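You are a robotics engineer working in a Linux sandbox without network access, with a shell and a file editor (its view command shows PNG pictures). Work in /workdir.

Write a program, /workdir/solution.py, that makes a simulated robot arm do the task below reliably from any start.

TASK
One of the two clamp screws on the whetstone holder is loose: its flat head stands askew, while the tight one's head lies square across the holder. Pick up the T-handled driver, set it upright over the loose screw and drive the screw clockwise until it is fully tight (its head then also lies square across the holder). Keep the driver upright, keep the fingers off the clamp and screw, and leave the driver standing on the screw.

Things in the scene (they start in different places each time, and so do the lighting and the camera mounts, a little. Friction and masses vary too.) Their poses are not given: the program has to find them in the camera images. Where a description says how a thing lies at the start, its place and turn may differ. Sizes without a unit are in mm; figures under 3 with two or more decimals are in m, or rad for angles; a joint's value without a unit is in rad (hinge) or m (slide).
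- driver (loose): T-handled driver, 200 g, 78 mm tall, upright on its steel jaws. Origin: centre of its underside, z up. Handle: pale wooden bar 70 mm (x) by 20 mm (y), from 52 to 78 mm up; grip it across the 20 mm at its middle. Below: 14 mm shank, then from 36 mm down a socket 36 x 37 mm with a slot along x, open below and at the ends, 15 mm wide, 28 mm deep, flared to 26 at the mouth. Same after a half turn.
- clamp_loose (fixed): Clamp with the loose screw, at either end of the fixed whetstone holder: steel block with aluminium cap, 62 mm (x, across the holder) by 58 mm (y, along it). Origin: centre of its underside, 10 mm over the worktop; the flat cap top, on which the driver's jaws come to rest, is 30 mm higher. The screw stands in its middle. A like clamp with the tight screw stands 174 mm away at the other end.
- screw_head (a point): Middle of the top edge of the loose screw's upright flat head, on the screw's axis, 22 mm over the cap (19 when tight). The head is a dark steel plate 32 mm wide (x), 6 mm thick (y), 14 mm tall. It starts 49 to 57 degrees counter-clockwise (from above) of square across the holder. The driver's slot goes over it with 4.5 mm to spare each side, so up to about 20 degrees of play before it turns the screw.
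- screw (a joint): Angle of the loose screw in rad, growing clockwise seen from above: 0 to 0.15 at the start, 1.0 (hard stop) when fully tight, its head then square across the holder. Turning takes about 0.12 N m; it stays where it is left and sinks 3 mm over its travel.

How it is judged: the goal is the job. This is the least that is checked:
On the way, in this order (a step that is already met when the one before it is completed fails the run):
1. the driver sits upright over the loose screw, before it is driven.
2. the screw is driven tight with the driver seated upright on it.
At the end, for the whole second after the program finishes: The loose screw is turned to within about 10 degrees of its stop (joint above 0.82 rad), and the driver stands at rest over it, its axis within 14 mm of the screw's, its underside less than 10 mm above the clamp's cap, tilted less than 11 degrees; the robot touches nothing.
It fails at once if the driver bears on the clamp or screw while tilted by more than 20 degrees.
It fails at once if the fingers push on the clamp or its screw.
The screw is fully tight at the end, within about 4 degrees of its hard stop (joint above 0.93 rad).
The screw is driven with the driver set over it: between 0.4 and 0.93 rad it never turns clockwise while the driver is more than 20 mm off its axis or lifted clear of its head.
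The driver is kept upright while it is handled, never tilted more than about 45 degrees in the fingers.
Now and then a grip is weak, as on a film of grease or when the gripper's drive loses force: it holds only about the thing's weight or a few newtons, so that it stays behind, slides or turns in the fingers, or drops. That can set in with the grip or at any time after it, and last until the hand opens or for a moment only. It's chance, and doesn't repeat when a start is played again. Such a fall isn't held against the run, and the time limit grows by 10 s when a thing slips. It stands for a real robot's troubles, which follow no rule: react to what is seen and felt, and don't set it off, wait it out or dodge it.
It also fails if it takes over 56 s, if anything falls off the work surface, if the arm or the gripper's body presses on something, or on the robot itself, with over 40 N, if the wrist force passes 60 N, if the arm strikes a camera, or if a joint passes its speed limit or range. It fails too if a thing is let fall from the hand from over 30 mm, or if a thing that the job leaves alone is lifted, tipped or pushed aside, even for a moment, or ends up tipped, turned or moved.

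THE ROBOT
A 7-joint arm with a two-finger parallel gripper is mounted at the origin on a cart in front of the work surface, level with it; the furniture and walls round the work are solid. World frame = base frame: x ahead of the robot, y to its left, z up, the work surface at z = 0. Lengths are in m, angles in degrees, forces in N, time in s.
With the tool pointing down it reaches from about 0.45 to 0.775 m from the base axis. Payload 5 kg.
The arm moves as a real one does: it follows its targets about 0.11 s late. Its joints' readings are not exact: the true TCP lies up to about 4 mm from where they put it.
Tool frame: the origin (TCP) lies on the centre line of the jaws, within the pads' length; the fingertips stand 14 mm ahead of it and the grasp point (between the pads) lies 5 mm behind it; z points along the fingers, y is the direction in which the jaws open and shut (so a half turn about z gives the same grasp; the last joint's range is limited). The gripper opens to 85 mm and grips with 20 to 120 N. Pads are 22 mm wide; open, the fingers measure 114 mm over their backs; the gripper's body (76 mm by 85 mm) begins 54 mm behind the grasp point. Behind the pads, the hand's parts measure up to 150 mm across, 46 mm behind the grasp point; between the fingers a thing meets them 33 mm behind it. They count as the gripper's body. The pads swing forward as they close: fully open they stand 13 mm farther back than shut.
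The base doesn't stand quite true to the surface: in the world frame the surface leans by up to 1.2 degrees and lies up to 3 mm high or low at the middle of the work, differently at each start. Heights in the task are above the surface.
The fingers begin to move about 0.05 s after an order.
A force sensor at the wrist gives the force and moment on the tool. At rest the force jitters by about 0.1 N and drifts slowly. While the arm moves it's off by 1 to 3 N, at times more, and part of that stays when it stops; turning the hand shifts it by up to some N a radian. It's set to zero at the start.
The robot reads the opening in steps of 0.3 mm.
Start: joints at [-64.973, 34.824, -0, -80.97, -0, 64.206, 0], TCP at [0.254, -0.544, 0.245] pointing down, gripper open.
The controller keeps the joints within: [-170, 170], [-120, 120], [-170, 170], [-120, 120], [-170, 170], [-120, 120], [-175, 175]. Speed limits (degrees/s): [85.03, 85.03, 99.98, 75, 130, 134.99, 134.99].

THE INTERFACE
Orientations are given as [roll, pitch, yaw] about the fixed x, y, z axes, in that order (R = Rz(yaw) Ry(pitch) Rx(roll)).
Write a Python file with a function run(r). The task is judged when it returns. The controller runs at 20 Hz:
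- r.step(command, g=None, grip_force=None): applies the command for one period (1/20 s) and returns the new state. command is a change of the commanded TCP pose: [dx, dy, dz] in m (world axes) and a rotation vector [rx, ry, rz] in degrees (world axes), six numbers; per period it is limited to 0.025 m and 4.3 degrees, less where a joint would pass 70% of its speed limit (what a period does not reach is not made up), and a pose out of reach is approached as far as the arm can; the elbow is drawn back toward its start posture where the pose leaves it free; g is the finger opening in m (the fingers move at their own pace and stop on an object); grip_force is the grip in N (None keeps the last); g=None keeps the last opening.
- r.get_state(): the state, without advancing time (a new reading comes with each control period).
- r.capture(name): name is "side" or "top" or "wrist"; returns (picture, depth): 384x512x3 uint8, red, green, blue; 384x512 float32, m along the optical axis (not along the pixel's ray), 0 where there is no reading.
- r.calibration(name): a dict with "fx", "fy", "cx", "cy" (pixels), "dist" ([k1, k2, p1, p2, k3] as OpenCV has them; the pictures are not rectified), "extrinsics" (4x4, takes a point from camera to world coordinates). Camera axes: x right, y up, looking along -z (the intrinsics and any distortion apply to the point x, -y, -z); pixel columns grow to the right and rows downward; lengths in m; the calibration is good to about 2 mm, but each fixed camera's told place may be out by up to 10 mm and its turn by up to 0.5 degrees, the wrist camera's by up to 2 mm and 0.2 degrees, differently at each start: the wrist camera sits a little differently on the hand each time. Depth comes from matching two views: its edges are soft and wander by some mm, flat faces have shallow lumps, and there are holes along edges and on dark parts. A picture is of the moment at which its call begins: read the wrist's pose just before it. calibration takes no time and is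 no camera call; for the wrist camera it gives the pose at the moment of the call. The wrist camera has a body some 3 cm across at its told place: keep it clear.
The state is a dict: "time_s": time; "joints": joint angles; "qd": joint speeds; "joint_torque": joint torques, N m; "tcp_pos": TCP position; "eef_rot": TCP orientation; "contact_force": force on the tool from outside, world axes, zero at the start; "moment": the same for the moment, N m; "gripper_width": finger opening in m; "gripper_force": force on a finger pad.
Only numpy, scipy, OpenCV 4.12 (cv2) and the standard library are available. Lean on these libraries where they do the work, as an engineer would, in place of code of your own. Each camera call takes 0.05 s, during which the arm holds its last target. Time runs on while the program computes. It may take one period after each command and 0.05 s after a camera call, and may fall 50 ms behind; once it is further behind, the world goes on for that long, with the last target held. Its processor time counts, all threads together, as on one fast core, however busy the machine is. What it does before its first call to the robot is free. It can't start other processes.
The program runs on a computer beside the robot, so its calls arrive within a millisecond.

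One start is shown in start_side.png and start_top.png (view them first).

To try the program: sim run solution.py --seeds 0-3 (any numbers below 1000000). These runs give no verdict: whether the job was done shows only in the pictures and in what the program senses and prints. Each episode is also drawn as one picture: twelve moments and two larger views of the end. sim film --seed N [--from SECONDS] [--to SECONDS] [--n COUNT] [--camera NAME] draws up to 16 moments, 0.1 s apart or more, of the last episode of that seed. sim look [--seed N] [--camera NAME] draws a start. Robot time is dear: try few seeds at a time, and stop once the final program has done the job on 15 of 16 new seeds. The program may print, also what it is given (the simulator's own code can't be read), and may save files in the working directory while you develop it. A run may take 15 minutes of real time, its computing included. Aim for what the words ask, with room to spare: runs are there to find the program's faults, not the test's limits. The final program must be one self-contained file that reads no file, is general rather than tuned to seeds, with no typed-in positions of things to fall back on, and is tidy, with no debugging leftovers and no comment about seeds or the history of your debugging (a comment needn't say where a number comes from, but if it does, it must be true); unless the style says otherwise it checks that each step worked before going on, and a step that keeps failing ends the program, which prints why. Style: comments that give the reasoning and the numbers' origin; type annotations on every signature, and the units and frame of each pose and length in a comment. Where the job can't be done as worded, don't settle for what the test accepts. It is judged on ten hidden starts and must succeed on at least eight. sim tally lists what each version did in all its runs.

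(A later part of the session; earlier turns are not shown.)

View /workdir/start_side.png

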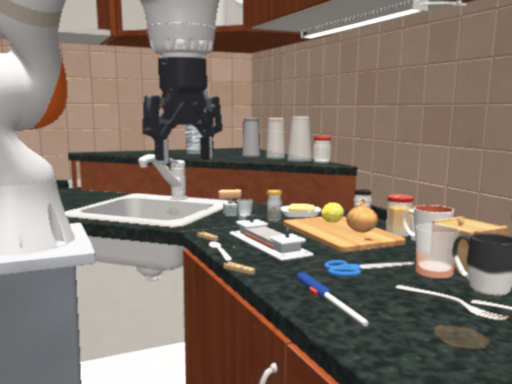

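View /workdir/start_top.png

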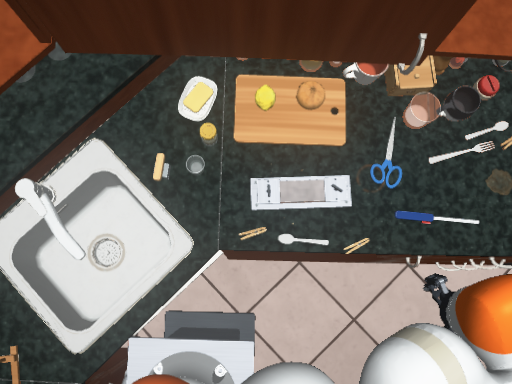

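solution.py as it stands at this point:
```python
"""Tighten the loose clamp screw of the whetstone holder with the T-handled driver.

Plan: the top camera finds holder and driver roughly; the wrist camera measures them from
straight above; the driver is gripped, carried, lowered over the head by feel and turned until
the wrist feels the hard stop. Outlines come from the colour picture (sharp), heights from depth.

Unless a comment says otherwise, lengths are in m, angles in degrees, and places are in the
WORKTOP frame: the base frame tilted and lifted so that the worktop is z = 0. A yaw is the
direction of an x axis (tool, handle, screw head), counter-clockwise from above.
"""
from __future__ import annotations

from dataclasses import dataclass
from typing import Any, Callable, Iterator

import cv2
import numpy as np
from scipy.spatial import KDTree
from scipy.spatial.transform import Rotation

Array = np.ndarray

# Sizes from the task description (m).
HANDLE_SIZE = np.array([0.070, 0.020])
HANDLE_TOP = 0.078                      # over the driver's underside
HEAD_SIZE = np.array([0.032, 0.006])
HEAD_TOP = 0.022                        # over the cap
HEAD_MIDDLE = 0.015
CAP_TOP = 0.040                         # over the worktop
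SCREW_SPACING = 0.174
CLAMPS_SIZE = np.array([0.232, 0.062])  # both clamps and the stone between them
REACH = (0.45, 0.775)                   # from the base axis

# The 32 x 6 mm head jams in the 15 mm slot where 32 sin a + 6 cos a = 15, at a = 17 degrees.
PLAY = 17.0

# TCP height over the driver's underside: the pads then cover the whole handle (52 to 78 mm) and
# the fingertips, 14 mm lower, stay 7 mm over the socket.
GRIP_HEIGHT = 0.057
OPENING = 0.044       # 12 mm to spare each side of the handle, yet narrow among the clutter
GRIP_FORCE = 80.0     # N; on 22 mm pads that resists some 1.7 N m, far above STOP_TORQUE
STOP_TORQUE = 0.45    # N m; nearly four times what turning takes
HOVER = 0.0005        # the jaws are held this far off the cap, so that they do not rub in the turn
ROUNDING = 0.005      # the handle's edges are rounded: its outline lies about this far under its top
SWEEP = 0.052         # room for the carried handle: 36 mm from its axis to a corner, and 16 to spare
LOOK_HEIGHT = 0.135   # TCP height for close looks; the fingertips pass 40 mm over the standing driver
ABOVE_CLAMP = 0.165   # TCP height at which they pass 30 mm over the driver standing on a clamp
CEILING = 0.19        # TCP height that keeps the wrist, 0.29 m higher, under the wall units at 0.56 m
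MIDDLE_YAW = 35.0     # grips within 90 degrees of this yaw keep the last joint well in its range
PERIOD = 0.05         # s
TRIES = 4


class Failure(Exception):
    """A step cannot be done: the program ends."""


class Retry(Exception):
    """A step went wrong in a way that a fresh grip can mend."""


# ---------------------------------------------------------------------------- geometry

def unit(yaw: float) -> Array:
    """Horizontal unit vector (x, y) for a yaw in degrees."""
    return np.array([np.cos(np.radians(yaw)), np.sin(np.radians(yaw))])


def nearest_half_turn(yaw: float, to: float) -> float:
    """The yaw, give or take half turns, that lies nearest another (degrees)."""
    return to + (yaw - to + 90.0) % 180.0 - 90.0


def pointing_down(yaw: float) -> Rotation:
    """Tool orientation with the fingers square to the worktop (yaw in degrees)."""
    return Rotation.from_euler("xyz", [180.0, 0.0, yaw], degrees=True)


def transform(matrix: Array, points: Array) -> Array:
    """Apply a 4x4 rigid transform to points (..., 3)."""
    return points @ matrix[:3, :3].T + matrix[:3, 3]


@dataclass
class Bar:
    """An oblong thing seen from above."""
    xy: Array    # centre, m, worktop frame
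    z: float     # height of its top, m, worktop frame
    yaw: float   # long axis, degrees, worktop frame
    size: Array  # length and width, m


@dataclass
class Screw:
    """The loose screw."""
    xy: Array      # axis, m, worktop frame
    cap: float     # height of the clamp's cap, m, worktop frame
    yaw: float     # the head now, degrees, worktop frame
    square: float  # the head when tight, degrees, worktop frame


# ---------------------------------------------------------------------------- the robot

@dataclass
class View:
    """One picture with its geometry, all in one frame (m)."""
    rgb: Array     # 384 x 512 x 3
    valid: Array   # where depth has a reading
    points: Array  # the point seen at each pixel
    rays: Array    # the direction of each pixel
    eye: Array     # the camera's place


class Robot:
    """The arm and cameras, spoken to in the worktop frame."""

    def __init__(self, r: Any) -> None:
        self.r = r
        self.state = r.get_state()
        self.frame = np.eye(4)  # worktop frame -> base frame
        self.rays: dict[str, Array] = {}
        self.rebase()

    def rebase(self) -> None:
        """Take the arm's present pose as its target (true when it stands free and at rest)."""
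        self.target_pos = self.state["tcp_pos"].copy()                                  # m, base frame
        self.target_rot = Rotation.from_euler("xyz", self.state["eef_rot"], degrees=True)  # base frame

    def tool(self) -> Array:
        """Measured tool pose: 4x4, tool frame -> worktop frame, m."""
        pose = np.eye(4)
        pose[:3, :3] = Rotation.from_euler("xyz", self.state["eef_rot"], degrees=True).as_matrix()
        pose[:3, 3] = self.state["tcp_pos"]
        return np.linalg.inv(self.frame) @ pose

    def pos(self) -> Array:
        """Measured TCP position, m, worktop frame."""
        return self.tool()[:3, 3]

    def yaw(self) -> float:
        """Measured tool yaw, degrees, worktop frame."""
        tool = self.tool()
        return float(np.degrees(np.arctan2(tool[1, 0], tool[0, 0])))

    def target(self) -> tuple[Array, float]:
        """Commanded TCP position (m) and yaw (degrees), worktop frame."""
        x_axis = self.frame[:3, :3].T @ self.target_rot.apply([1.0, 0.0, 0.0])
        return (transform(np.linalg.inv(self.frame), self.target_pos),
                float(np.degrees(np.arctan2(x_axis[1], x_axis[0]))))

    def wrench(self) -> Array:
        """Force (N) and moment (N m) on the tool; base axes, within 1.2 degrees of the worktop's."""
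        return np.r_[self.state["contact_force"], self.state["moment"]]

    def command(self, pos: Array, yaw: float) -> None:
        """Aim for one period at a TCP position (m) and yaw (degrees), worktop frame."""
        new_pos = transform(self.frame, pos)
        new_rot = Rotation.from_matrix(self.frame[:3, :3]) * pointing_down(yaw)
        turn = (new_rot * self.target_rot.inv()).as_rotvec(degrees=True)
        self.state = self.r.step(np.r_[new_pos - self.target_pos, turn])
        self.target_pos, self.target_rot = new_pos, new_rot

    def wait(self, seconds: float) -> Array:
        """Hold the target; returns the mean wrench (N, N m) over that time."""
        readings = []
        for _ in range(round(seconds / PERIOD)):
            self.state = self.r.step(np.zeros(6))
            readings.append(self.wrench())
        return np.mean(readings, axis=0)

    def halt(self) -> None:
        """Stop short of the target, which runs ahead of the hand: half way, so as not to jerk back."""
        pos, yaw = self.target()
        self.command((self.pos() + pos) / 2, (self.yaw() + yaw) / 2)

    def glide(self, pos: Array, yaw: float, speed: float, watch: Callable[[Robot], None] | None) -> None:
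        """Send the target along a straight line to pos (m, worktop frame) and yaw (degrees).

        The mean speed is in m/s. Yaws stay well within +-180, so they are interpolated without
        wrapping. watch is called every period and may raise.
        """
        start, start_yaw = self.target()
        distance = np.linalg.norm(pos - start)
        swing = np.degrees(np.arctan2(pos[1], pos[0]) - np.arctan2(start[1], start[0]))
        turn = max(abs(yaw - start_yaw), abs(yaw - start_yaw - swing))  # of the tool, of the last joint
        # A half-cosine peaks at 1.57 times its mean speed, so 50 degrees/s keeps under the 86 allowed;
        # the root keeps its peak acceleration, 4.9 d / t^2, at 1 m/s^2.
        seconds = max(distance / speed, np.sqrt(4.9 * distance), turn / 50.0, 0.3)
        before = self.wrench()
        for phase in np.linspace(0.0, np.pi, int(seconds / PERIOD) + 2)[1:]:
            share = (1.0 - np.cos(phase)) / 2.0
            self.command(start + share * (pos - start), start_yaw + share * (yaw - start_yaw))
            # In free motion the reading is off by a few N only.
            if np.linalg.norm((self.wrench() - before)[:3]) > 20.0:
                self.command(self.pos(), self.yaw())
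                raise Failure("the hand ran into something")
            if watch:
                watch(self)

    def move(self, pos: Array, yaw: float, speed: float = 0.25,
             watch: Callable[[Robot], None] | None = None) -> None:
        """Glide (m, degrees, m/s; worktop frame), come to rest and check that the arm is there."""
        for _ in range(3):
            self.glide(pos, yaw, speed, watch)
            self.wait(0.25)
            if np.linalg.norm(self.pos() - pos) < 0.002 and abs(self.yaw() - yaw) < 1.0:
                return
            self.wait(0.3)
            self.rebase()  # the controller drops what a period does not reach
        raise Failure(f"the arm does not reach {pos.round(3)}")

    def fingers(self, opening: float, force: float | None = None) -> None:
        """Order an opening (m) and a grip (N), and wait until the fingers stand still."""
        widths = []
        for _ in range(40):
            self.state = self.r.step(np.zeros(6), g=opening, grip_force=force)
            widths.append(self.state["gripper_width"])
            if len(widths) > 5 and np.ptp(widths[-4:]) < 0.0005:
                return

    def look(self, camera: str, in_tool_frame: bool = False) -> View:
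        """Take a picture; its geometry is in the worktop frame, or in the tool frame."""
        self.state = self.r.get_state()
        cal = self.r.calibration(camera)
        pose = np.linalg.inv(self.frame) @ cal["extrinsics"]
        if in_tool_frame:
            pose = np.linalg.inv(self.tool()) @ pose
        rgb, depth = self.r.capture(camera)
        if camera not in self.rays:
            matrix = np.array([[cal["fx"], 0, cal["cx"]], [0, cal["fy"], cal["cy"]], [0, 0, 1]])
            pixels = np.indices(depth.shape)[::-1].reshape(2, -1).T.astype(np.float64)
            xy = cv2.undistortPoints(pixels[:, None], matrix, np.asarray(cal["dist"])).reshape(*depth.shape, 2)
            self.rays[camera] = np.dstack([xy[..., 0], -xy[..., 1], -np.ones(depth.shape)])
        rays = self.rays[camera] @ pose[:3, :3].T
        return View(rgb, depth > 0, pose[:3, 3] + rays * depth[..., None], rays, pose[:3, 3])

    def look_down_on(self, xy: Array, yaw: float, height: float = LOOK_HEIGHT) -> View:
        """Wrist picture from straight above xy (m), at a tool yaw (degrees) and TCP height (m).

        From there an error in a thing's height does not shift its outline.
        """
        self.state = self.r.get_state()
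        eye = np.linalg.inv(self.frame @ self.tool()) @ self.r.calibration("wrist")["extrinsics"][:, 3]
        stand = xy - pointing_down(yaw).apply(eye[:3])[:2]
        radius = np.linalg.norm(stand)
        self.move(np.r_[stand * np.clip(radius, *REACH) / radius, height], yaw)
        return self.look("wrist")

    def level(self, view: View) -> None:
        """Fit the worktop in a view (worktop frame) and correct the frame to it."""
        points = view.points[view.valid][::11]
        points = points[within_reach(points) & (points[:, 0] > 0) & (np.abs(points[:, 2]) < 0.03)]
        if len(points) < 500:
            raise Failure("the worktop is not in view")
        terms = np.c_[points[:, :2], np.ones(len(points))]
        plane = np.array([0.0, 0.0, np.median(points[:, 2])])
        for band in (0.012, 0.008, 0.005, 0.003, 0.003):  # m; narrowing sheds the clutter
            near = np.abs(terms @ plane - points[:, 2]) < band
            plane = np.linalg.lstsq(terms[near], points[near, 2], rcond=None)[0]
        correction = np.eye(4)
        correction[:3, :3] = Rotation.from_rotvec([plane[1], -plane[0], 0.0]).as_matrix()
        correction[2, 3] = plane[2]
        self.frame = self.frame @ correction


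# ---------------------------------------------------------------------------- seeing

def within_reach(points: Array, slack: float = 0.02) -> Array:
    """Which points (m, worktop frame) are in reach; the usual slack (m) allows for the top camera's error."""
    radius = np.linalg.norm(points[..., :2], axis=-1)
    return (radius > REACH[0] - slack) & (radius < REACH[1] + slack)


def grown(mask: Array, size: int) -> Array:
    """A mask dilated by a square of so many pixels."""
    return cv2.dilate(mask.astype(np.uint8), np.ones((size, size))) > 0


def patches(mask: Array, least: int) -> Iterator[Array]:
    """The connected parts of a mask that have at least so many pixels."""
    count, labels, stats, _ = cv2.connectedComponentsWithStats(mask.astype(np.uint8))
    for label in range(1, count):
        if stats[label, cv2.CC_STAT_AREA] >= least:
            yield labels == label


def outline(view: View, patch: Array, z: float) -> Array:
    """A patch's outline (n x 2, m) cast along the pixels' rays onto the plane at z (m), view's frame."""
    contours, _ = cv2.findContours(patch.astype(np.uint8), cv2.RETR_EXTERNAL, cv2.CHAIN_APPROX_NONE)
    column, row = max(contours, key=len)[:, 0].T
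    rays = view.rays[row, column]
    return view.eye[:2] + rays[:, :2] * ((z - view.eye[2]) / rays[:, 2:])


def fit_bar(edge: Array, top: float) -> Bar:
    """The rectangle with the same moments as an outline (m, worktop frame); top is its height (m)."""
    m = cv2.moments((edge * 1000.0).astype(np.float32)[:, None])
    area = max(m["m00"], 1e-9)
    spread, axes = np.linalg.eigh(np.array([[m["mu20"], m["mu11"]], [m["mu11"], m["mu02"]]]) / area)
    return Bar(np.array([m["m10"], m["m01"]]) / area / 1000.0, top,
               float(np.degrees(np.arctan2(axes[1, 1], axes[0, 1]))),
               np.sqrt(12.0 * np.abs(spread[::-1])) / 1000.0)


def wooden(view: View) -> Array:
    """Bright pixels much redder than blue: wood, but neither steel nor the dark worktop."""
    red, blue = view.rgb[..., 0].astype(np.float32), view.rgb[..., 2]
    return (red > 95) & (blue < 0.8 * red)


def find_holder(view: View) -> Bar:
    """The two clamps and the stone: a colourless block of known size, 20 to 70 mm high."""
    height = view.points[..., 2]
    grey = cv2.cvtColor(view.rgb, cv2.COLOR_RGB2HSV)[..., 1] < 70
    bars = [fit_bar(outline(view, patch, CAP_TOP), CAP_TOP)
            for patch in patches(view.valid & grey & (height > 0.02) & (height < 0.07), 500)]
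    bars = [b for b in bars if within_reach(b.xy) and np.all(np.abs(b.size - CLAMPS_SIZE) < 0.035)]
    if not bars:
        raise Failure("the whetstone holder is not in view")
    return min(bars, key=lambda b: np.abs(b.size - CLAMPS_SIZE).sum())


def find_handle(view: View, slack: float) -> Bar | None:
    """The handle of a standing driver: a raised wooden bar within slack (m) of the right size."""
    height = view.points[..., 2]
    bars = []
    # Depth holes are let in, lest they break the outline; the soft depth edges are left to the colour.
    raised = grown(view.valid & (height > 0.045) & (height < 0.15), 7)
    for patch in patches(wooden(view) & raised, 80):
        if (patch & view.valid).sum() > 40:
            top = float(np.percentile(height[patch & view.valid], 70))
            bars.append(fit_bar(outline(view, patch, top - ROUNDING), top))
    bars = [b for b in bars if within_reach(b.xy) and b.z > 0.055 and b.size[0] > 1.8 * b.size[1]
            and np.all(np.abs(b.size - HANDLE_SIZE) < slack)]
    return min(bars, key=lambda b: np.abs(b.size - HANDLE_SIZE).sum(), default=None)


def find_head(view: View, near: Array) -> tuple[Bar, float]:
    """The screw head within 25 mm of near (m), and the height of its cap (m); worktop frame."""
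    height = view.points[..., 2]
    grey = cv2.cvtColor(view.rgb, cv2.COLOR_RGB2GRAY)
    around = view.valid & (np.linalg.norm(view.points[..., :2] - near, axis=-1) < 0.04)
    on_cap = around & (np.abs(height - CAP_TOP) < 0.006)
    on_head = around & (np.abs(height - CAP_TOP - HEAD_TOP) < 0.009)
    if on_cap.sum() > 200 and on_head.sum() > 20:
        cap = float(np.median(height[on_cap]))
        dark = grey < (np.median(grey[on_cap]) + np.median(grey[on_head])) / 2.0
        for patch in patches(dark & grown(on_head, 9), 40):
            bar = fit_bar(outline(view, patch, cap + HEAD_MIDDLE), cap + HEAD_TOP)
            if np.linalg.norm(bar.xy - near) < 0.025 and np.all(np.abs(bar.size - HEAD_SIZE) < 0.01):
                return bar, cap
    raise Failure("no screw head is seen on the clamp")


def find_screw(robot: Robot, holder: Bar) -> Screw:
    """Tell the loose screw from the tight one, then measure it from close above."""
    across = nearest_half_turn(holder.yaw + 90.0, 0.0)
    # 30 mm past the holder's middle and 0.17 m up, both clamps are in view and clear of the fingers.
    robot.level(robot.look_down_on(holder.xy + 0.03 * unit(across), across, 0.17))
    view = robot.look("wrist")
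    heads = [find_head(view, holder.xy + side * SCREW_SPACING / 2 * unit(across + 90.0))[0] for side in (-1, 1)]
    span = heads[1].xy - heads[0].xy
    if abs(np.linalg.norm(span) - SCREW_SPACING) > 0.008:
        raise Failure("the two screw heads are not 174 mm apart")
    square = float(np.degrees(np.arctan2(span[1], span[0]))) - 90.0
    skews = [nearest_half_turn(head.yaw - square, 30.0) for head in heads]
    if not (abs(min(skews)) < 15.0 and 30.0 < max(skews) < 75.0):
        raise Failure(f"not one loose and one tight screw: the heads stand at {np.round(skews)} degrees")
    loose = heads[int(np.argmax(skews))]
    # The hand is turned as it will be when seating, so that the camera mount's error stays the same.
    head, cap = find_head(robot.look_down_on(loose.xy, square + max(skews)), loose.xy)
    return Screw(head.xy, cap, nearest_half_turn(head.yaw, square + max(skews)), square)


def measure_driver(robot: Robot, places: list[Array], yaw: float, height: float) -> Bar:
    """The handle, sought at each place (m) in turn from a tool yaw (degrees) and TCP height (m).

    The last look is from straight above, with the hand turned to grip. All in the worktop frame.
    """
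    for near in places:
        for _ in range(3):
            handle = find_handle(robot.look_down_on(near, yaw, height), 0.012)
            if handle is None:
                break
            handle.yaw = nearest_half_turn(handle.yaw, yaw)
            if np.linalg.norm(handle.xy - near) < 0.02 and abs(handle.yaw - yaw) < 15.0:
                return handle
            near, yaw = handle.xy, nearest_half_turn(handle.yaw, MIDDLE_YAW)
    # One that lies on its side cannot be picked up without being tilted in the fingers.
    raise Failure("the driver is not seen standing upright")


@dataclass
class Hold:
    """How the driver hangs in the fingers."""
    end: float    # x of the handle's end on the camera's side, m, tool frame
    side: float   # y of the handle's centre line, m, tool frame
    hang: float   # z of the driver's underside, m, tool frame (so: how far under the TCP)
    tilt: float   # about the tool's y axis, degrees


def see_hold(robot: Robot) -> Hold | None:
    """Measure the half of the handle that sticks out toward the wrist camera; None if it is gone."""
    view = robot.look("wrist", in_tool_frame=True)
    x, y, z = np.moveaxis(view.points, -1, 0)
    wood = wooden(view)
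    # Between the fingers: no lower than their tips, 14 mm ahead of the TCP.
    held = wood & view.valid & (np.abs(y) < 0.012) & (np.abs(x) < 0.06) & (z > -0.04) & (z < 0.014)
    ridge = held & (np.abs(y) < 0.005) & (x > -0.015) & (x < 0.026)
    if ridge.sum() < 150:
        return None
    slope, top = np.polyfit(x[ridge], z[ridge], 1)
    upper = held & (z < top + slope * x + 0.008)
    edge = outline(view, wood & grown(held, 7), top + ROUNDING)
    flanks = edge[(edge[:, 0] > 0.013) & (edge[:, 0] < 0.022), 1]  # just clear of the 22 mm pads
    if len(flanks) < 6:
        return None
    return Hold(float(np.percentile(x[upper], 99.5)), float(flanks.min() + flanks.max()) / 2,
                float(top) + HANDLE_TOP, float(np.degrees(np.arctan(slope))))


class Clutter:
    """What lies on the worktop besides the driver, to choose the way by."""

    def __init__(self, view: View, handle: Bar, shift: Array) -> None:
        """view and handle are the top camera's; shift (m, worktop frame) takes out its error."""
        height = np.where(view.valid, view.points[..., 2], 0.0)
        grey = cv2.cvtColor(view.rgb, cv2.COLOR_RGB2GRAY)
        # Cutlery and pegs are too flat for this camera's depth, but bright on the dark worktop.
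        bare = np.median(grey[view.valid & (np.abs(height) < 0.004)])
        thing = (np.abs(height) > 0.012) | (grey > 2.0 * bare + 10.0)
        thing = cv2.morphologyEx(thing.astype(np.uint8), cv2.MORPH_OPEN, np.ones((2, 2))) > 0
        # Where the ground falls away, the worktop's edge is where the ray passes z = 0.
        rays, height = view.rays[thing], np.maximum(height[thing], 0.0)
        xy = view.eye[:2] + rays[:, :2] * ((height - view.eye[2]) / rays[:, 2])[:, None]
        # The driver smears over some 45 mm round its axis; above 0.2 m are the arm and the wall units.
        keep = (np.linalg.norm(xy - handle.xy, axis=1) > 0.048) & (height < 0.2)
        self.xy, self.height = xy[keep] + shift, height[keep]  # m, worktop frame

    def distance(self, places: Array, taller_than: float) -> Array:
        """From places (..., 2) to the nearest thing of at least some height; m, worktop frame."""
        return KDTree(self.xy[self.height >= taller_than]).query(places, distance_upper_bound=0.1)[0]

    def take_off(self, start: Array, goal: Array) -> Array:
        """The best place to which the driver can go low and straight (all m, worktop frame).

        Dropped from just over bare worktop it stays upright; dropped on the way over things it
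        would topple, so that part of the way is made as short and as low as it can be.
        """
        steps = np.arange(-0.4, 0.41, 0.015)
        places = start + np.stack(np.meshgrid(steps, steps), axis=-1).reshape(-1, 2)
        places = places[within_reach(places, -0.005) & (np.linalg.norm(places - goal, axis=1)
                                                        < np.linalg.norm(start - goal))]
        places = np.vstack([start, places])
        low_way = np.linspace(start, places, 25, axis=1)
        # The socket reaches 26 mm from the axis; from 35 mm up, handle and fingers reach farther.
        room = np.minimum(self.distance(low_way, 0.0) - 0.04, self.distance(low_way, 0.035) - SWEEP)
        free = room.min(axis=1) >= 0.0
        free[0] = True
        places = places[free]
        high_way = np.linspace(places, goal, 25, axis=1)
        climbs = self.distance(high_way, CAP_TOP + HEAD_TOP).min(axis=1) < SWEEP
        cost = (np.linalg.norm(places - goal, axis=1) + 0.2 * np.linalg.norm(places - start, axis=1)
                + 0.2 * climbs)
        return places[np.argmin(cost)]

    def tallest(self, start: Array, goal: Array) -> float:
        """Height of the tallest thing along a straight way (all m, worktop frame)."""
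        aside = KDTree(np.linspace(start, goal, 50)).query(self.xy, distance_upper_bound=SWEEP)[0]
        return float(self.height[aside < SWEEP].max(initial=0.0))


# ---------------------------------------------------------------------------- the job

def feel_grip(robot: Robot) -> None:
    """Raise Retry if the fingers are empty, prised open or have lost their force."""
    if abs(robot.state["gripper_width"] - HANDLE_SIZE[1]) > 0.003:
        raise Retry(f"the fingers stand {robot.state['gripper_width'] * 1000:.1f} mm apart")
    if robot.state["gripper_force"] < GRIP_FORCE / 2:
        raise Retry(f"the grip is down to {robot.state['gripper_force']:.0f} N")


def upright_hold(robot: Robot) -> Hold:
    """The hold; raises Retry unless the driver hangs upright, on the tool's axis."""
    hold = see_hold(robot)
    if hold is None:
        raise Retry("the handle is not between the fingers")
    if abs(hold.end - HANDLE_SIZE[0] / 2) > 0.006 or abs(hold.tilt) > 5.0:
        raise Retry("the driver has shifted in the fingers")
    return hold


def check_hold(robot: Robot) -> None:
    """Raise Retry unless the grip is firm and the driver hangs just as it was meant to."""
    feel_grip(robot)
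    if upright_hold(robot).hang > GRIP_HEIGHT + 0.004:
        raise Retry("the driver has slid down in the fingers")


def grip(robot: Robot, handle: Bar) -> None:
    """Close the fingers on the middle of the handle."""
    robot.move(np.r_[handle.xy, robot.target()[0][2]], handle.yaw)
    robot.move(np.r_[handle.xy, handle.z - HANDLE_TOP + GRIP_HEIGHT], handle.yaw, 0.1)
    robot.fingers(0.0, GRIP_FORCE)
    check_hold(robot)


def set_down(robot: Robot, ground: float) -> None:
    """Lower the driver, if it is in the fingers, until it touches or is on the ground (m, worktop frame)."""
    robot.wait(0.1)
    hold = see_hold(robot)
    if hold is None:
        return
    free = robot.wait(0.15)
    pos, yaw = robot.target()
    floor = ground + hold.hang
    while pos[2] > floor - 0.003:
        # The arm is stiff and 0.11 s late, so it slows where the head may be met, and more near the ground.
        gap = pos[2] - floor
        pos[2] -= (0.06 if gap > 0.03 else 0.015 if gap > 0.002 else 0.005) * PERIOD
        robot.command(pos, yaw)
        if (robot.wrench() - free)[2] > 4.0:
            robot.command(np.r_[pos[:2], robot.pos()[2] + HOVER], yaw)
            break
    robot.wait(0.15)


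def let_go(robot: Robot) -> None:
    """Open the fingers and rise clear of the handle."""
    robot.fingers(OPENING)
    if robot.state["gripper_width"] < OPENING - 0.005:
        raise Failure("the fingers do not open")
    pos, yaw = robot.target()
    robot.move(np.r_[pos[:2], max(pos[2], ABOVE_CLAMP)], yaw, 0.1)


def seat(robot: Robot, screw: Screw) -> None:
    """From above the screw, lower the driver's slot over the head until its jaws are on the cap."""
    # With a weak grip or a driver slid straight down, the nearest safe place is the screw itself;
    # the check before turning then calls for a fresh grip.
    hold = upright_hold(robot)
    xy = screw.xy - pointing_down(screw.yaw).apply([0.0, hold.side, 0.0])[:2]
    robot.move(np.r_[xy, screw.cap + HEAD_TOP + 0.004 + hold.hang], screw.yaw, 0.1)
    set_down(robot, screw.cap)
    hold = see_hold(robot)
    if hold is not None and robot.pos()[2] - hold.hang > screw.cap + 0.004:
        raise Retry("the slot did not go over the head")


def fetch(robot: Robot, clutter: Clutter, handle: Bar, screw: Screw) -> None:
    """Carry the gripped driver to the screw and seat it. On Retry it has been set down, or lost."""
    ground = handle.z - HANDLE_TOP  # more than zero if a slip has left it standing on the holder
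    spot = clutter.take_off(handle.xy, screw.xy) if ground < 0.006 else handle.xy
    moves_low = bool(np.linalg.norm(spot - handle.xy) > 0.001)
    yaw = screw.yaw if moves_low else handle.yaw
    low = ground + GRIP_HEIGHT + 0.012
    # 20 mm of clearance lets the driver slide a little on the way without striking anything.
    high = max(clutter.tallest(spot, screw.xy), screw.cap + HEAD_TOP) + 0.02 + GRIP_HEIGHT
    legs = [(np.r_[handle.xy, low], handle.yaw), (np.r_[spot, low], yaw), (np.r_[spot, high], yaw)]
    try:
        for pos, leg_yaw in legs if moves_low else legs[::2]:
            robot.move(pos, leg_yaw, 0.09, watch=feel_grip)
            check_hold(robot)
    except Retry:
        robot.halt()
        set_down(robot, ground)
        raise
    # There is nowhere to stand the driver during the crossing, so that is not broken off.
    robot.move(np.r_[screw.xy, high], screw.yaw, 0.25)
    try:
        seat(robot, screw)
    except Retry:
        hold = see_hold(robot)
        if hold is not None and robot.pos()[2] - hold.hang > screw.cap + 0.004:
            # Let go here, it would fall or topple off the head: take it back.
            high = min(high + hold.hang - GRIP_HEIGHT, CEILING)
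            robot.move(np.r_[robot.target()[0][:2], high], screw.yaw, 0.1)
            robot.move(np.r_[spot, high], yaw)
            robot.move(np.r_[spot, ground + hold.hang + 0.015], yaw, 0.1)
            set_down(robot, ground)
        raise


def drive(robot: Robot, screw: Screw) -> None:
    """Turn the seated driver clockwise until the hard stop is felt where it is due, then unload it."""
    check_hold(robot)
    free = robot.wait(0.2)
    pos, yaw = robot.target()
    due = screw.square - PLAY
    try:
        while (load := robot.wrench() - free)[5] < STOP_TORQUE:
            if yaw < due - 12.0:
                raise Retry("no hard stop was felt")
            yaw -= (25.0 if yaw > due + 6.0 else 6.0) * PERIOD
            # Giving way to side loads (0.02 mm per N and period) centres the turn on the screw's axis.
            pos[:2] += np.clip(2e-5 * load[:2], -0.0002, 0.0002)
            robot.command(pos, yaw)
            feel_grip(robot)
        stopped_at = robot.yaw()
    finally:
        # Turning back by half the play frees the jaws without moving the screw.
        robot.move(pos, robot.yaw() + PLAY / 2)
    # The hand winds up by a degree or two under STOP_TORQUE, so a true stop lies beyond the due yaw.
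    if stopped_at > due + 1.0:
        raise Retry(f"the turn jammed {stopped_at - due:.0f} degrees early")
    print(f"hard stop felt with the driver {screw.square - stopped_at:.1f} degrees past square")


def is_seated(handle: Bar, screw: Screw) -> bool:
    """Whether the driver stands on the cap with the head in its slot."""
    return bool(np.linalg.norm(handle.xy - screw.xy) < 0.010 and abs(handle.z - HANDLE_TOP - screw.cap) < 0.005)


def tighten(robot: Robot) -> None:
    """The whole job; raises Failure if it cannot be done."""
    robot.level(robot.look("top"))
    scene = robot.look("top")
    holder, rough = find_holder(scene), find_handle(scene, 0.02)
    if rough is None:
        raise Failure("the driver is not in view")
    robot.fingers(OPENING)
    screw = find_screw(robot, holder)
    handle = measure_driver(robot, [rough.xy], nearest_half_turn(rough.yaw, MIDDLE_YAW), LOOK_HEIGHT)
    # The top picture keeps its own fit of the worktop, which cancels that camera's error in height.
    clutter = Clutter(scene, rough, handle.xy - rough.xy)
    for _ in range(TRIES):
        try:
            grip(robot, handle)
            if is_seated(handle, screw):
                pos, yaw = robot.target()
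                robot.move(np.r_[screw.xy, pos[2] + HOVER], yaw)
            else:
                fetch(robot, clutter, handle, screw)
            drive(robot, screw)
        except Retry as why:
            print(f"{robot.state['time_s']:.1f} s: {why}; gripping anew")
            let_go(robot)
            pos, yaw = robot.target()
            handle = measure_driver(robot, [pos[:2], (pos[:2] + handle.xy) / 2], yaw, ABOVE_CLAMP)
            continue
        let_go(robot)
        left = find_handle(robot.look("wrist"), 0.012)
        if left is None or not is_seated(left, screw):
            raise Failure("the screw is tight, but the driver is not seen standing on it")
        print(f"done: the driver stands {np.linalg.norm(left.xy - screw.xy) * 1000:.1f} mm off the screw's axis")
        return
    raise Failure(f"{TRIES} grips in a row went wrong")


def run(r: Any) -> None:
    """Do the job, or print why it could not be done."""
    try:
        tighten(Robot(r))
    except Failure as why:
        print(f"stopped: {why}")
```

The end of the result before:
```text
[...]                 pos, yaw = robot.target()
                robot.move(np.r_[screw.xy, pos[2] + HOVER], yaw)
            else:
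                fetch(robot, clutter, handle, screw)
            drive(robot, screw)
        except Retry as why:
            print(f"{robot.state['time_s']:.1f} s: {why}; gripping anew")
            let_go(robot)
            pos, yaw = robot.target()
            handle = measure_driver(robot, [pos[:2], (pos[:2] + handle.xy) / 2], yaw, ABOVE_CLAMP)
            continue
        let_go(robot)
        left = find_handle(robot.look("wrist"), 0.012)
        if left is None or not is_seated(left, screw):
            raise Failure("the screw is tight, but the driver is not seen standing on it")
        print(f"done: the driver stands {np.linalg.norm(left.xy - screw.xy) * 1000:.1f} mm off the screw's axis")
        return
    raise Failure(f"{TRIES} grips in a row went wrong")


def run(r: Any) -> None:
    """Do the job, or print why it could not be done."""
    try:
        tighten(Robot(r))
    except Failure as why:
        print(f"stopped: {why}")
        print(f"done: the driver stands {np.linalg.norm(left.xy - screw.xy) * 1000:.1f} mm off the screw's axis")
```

```bash
cd /workdir; python3 - <<'E'
s=open('solution.py').read()
def rep(a,b):
    global s
    assert s.count(a)==1,a
    s=s.replace(a,b)
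rep("""    # The hand winds up by a degree or two under STOP_TORQUE, so a true stop lies beyond the due yaw.
    if stopped_at > due + 1.0:""","""    # The hand winds up by about 3 degrees under STOP_TORQUE, so a true stop lies beyond the due yaw.
    if stopped_at > due:""")
rep("""        print(f"done: the driver stands {np.linalg.norm(left.xy - screw.xy) * 1000:.1f} mm off the screw's axis")""","""        off_axis = np.linalg.norm(left.xy - screw.xy)
        print(f"done: the driver stands {off_axis * 1000:.1f} mm off the screw's axis")""")
rep('''    """Which points (m, worktop frame) are in reach; the usual slack (m) allows for the top camera's error."""''','''    """Which points (m, worktop frame) are in reach, with slack (m) for the top camera's error."""''')
open('solution.py','w').write(s)
E
sim run solution.py --seeds 1000-1015
```

```text
seed 1000: ran (29.95 s)
  peaks (forces smoothed over 0.04 s; joint_speed as a share of its limit): {'wrist_N': 9.7, 'joint_speed': 0.51}
  printed:
    9.8 s: the grip is down to 25 N; gripping anew
    hard stop felt with the driver 20.0 degrees past square
    done: the driver stands 2.5 mm off the screw's axis
seed 1001: ran (23.15 s, 0.05 s of it while the program computed)
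  peaks (forces smoothed over 0.04 s; joint_speed as a share of its limit): {'wrist_N': 8.55, 'joint_speed': 0.54}
  printed:
    hard stop felt with the driver 19.8 degrees past square
    done: the driver stands 0.9 mm off the screw's axis
seed 1002: ran (24.1 s)
  peaks (forces smoothed over 0.04 s; joint_speed as a share of its limit): {'wrist_N': 5.5, 'joint_speed': 0.56}
  printed:
    hard stop felt with the driver 20.0 degrees past square
    done: the driver stands 2.8 mm off the screw's axis
seed 1003: ran (23.7 s)
  peaks (forces smoothed over 0.04 s; joint_speed as a share of its limit): {'wrist_N': 12.18, 'joint_speed': 0.51}
  printed:
    hard stop felt with the driver 20.1 degrees past square
    done: the driver stands 1.4 mm off the screw's axis
seed 1004: ran (22.9 s)
  peaks (forces smoothed over 0.04 s; joint_speed as a share of its limit): {'wrist_N': 10.5, 'joint_speed': 0.53}
  printed:
    hard stop felt with the driver 20.1 degrees past square
    done: the driver stands 1.6 mm off the screw's axis
seed 1005: ran (24.55 s)
  peaks (forces smoothed over 0.04 s; joint_speed as a share of its limit): {'wrist_N': 12.72, 'joint_speed': 0.5}
  printed:
    hard stop felt with the driver 20.0 degrees past square
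    done: the driver stands 3.2 mm off the screw's axis
seed 1006: ran (28.55 s)
  peaks (forces smoothed over 0.04 s; joint_speed as a share of its limit): {'wrist_N': 7.26, 'joint_speed': 0.45}
  printed:
    8.2 s: the grip is down to 40 N; gripping anew
    hard stop felt with the driver 20.0 degrees past square
    done: the driver stands 3.5 mm off the screw's axis
seed 1007: ran (23.1 s)
  peaks (forces smoothed over 0.04 s; joint_speed as a share of its limit): {'wrist_N': 9.03, 'joint_speed': 0.52}
  printed:
    hard stop felt with the driver 19.7 degrees past square
    done: the driver stands 3.8 mm off the screw's axis
seed 1008: ran (24.55 s)
  peaks (forces smoothed over 0.04 s; joint_speed as a share of its limit): {'wrist_N': 8.35, 'joint_speed': 0.67}
  printed:
    hard stop felt with the driver 20.1 degrees past square
    done: the driver stands 3.0 mm off the screw's axis
seed 1009: ran (25.05 s)
  peaks (forces smoothed over 0.04 s; joint_speed as a share of its limit): {'wrist_N': 7.9, 'joint_speed': 0.51}
  printed:
    hard stop felt with the driver 20.3 degrees past square
    done: the driver stands 2.6 mm off the screw's axis
seed 1010: ran (25.15 s)
  peaks (forces smoothed over 0.04 s; joint_speed as a share of its limit): {'wrist_N': 11.61, 'joint_speed': 0.52}
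  printed:
    hard stop felt with the driver 19.8 degrees past square
    done: the driver stands 2.0 mm off the screw's axis
seed 1011: ran (22.35 s)
  peaks (forces smoothed over 0.04 s; joint_speed as a share of its limit): {'wrist_N': 9.63, 'joint_speed': 0.49}
  printed:
    hard stop felt with the driver 20.1 degrees past square
    done: the driver stands 2.2 mm off the screw's axis
seed 1012: ran (25.3 s)
  peaks (forces smoothed over 0.04 s; joint_speed as a share of its limit): {'wrist_N': 13.77, 'joint_speed': 0.52}
  printed:
    hard stop felt with the driver 20.2 degrees past square
    done: the driver stands 3.3 mm off the screw's axis
seed 1013: ran (22.7 s)
  peaks (forces smoothed over 0.04 s; joint_speed as a share of its limit): {'wrist_N': 8.75, 'joint_speed': 0.47}
  printed:
    hard stop felt with the driver 19.8 degrees past square
    done: the driver stands 1.5 mm off the screw's axis
seed 1014: ran (24.7 s)
  peaks (forces smoothed over 0.04 s; joint_speed as a share of its limit): {'wrist_N': 10.89, 'joint_speed': 0.51}
  printed:
    hard stop felt with the driver 20.0 degrees past square
    done: the driver stands 1.8 mm off the screw's axis
seed 1015: ran (24.3 s)
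  peaks (forces smoothed over 0.04 s; joint_speed as a share of its limit): {'wrist_N': 9.78, 'joint_speed': 0.58}
  printed:
    hard stop felt with the driver 20.1 degrees past square
    done: the driver stands 2.1 mm off the screw's axis
seed 1000 drawn, picture: /workdir/pics/film_61_1000.png
seed 1001 drawn, picture: /workdir/pics/film_61_1001.png
seed 1002 drawn, picture: /workdir/pics/film_61_1002.png
seed 1003 drawn, picture: /workdir/pics/film_61_1003.png
seed 1004 drawn, picture: /workdir/pics/film_61_1004.png
seed 1005 drawn, picture: /workdir/pics/film_61_1005.png
seed 1006 drawn, picture: /workdir/pics/film_61_1006.png
seed 1007 drawn, picture: /workdir/pics/film_61_1007.png
seed 1008 drawn, picture: /workdir/pics/film_61_1008.png
seed 1009 drawn, picture: /workdir/pics/film_61_1009.png
seed 1010 drawn, picture: /workdir/pics/film_61_1010.png
seed 1011 drawn, picture: /workdir/pics/film_61_1011.png
seed 1012 drawn, picture: /workdir/pics/film_61_1012.png
seed 1013 drawn, picture: /workdir/pics/film_61_1013.png
seed 1014 drawn, picture: /workdir/pics/film_61_1014.png
seed 1015 drawn, picture: /workdir/pics/film_61_1015.png
16 run
```

```bash
cd /workdir; python3 -c "
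import cv2,numpy as np
o=[cv2.resize(cv2.imread(f'pics/film_61_{s}.png')[675:,:600],(400,300)) for s in range(1000,1016)]
cv2.imwrite('m.png',np.vstack([np.hstack(o[i:i+4]) for i in range(0,16,4)]))"; sim tally
```

View /workdir/m.png

```text
version 1, dump.py: 1 runs, on seeds 0; peak wrist force 0 N, highest fall 0 mm, largest shift of a thing to be left alone 0 mm
version 2, col.py: 2 runs, on seeds 1-2; peak wrist force 62 N, highest fall 0 mm, largest shift of a thing to be left alone 0 mm
version 3, dump.py: 12 runs, on seeds 2-13; peak wrist force 0 N, highest fall 0 mm, largest shift of a thing to be left alone 0 mm
version 4, dev.py: 3 runs, on seeds 2-4; peak wrist force 19 N, highest fall 0 mm, largest shift of a thing to be left alone 0 mm
version 5, dev.py: 12 runs, on seeds 5-16; peak wrist force 15 N, highest fall 0 mm, largest shift of a thing to be left alone 0 mm
version 6, dev.py: 10 runs, on seeds 20-29; peak wrist force 12 N, highest fall 0 mm, largest shift of a thing to be left alone 0 mm
version 7, inj.py: 1 runs, on seeds 30; peak wrist force 11 N, highest fall 3 mm, largest shift of a thing to be left alone 0 mm
version 8, inj.py: 1 runs, on seeds 31; peak wrist force 8 N, highest fall 40 mm, largest shift of a thing to be left alone 0 mm
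version 9, inj.py: 1 runs, on seeds 32; peak wrist force 6 N, highest fall 15 mm, largest shift of a thing to be left alone 0 mm
version 10, inj.py: 1 runs, on seeds 33; peak wrist force 8 N, highest fall 14 mm, largest shift of a thing to be left alone 0 mm
version 11, inj.py: 1 runs, on seeds 34; peak wrist force 7 N, highest fall 0 mm, largest shift of a thing to be left alone 0 mm
version 12, solution.py as it stands: 16 runs, on seeds 1000-1015; peak wrist force 14 N, highest fall 0 mm, largest shift of a thing to be left alone 0 mm
```

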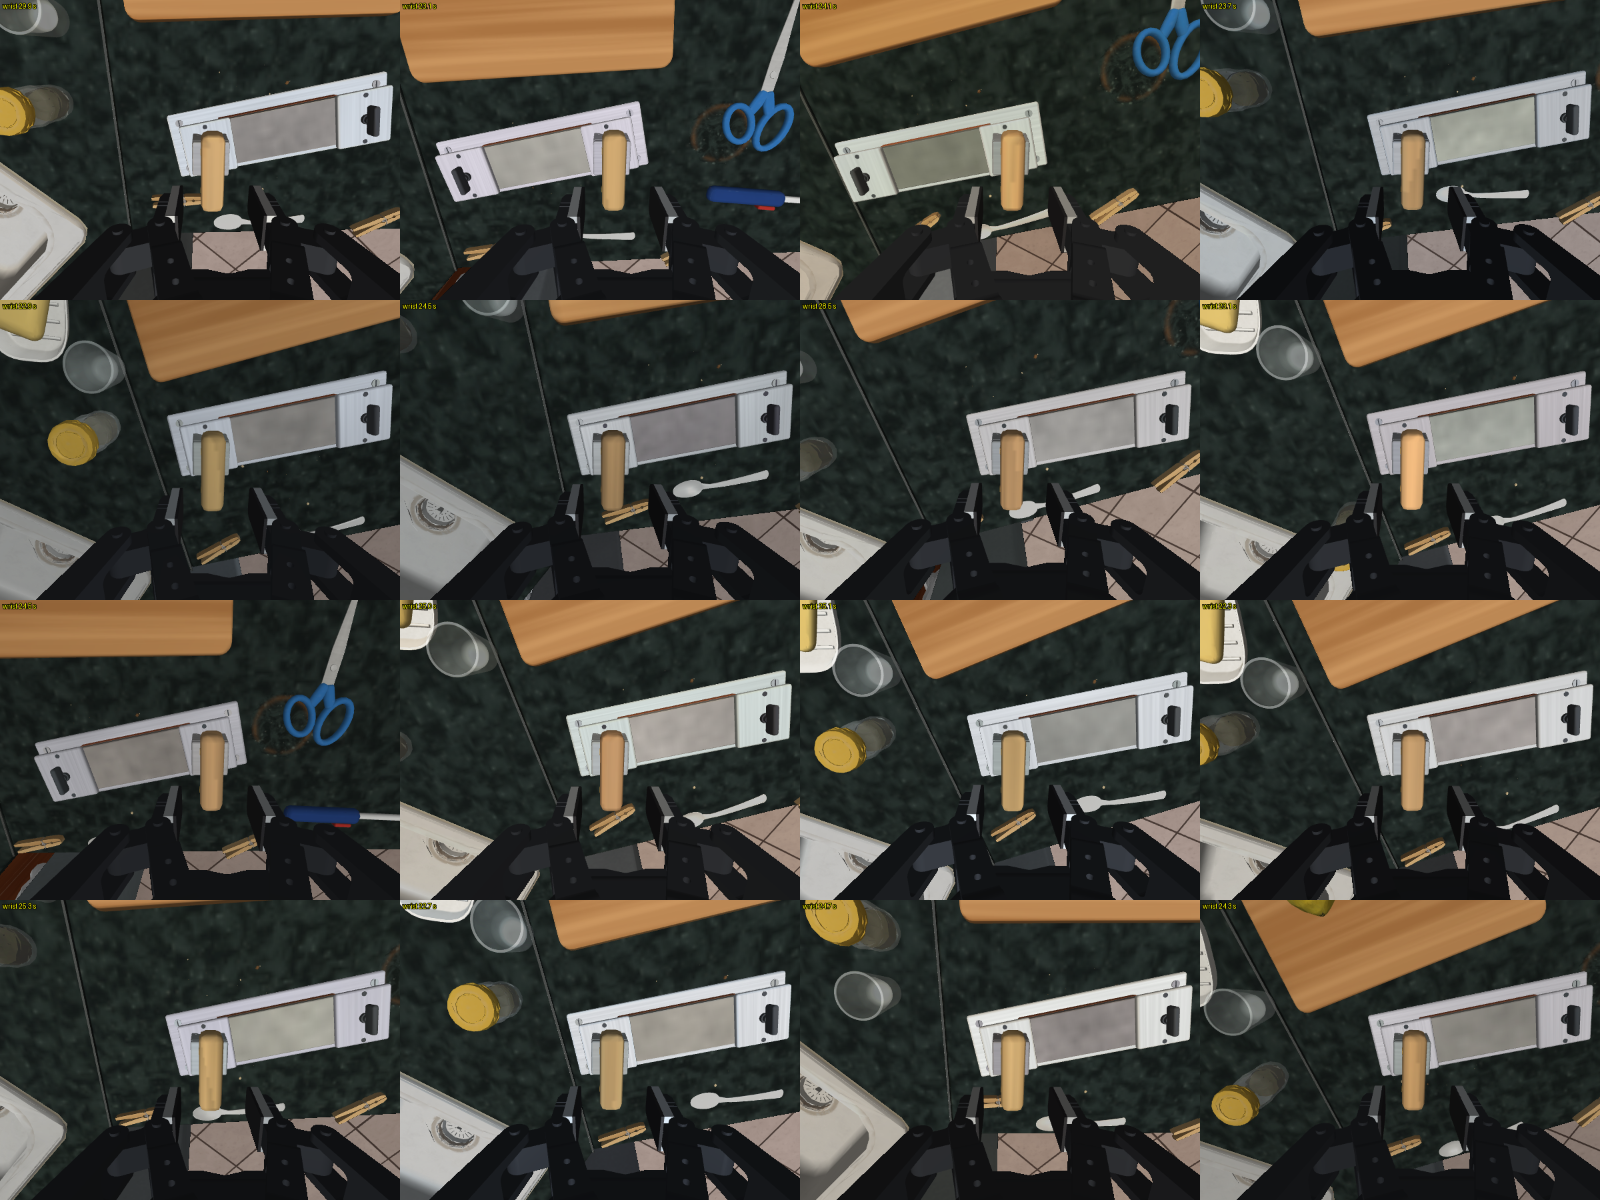

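```bash
cd /workdir; rm -rf logs *.pk m*.png dev.py inj.* wrap.txt off*.py col.py dump.py pl.py u.py __pycache__; ls
```

```text
pics
solution.py
start_side.png
start_top.png
```

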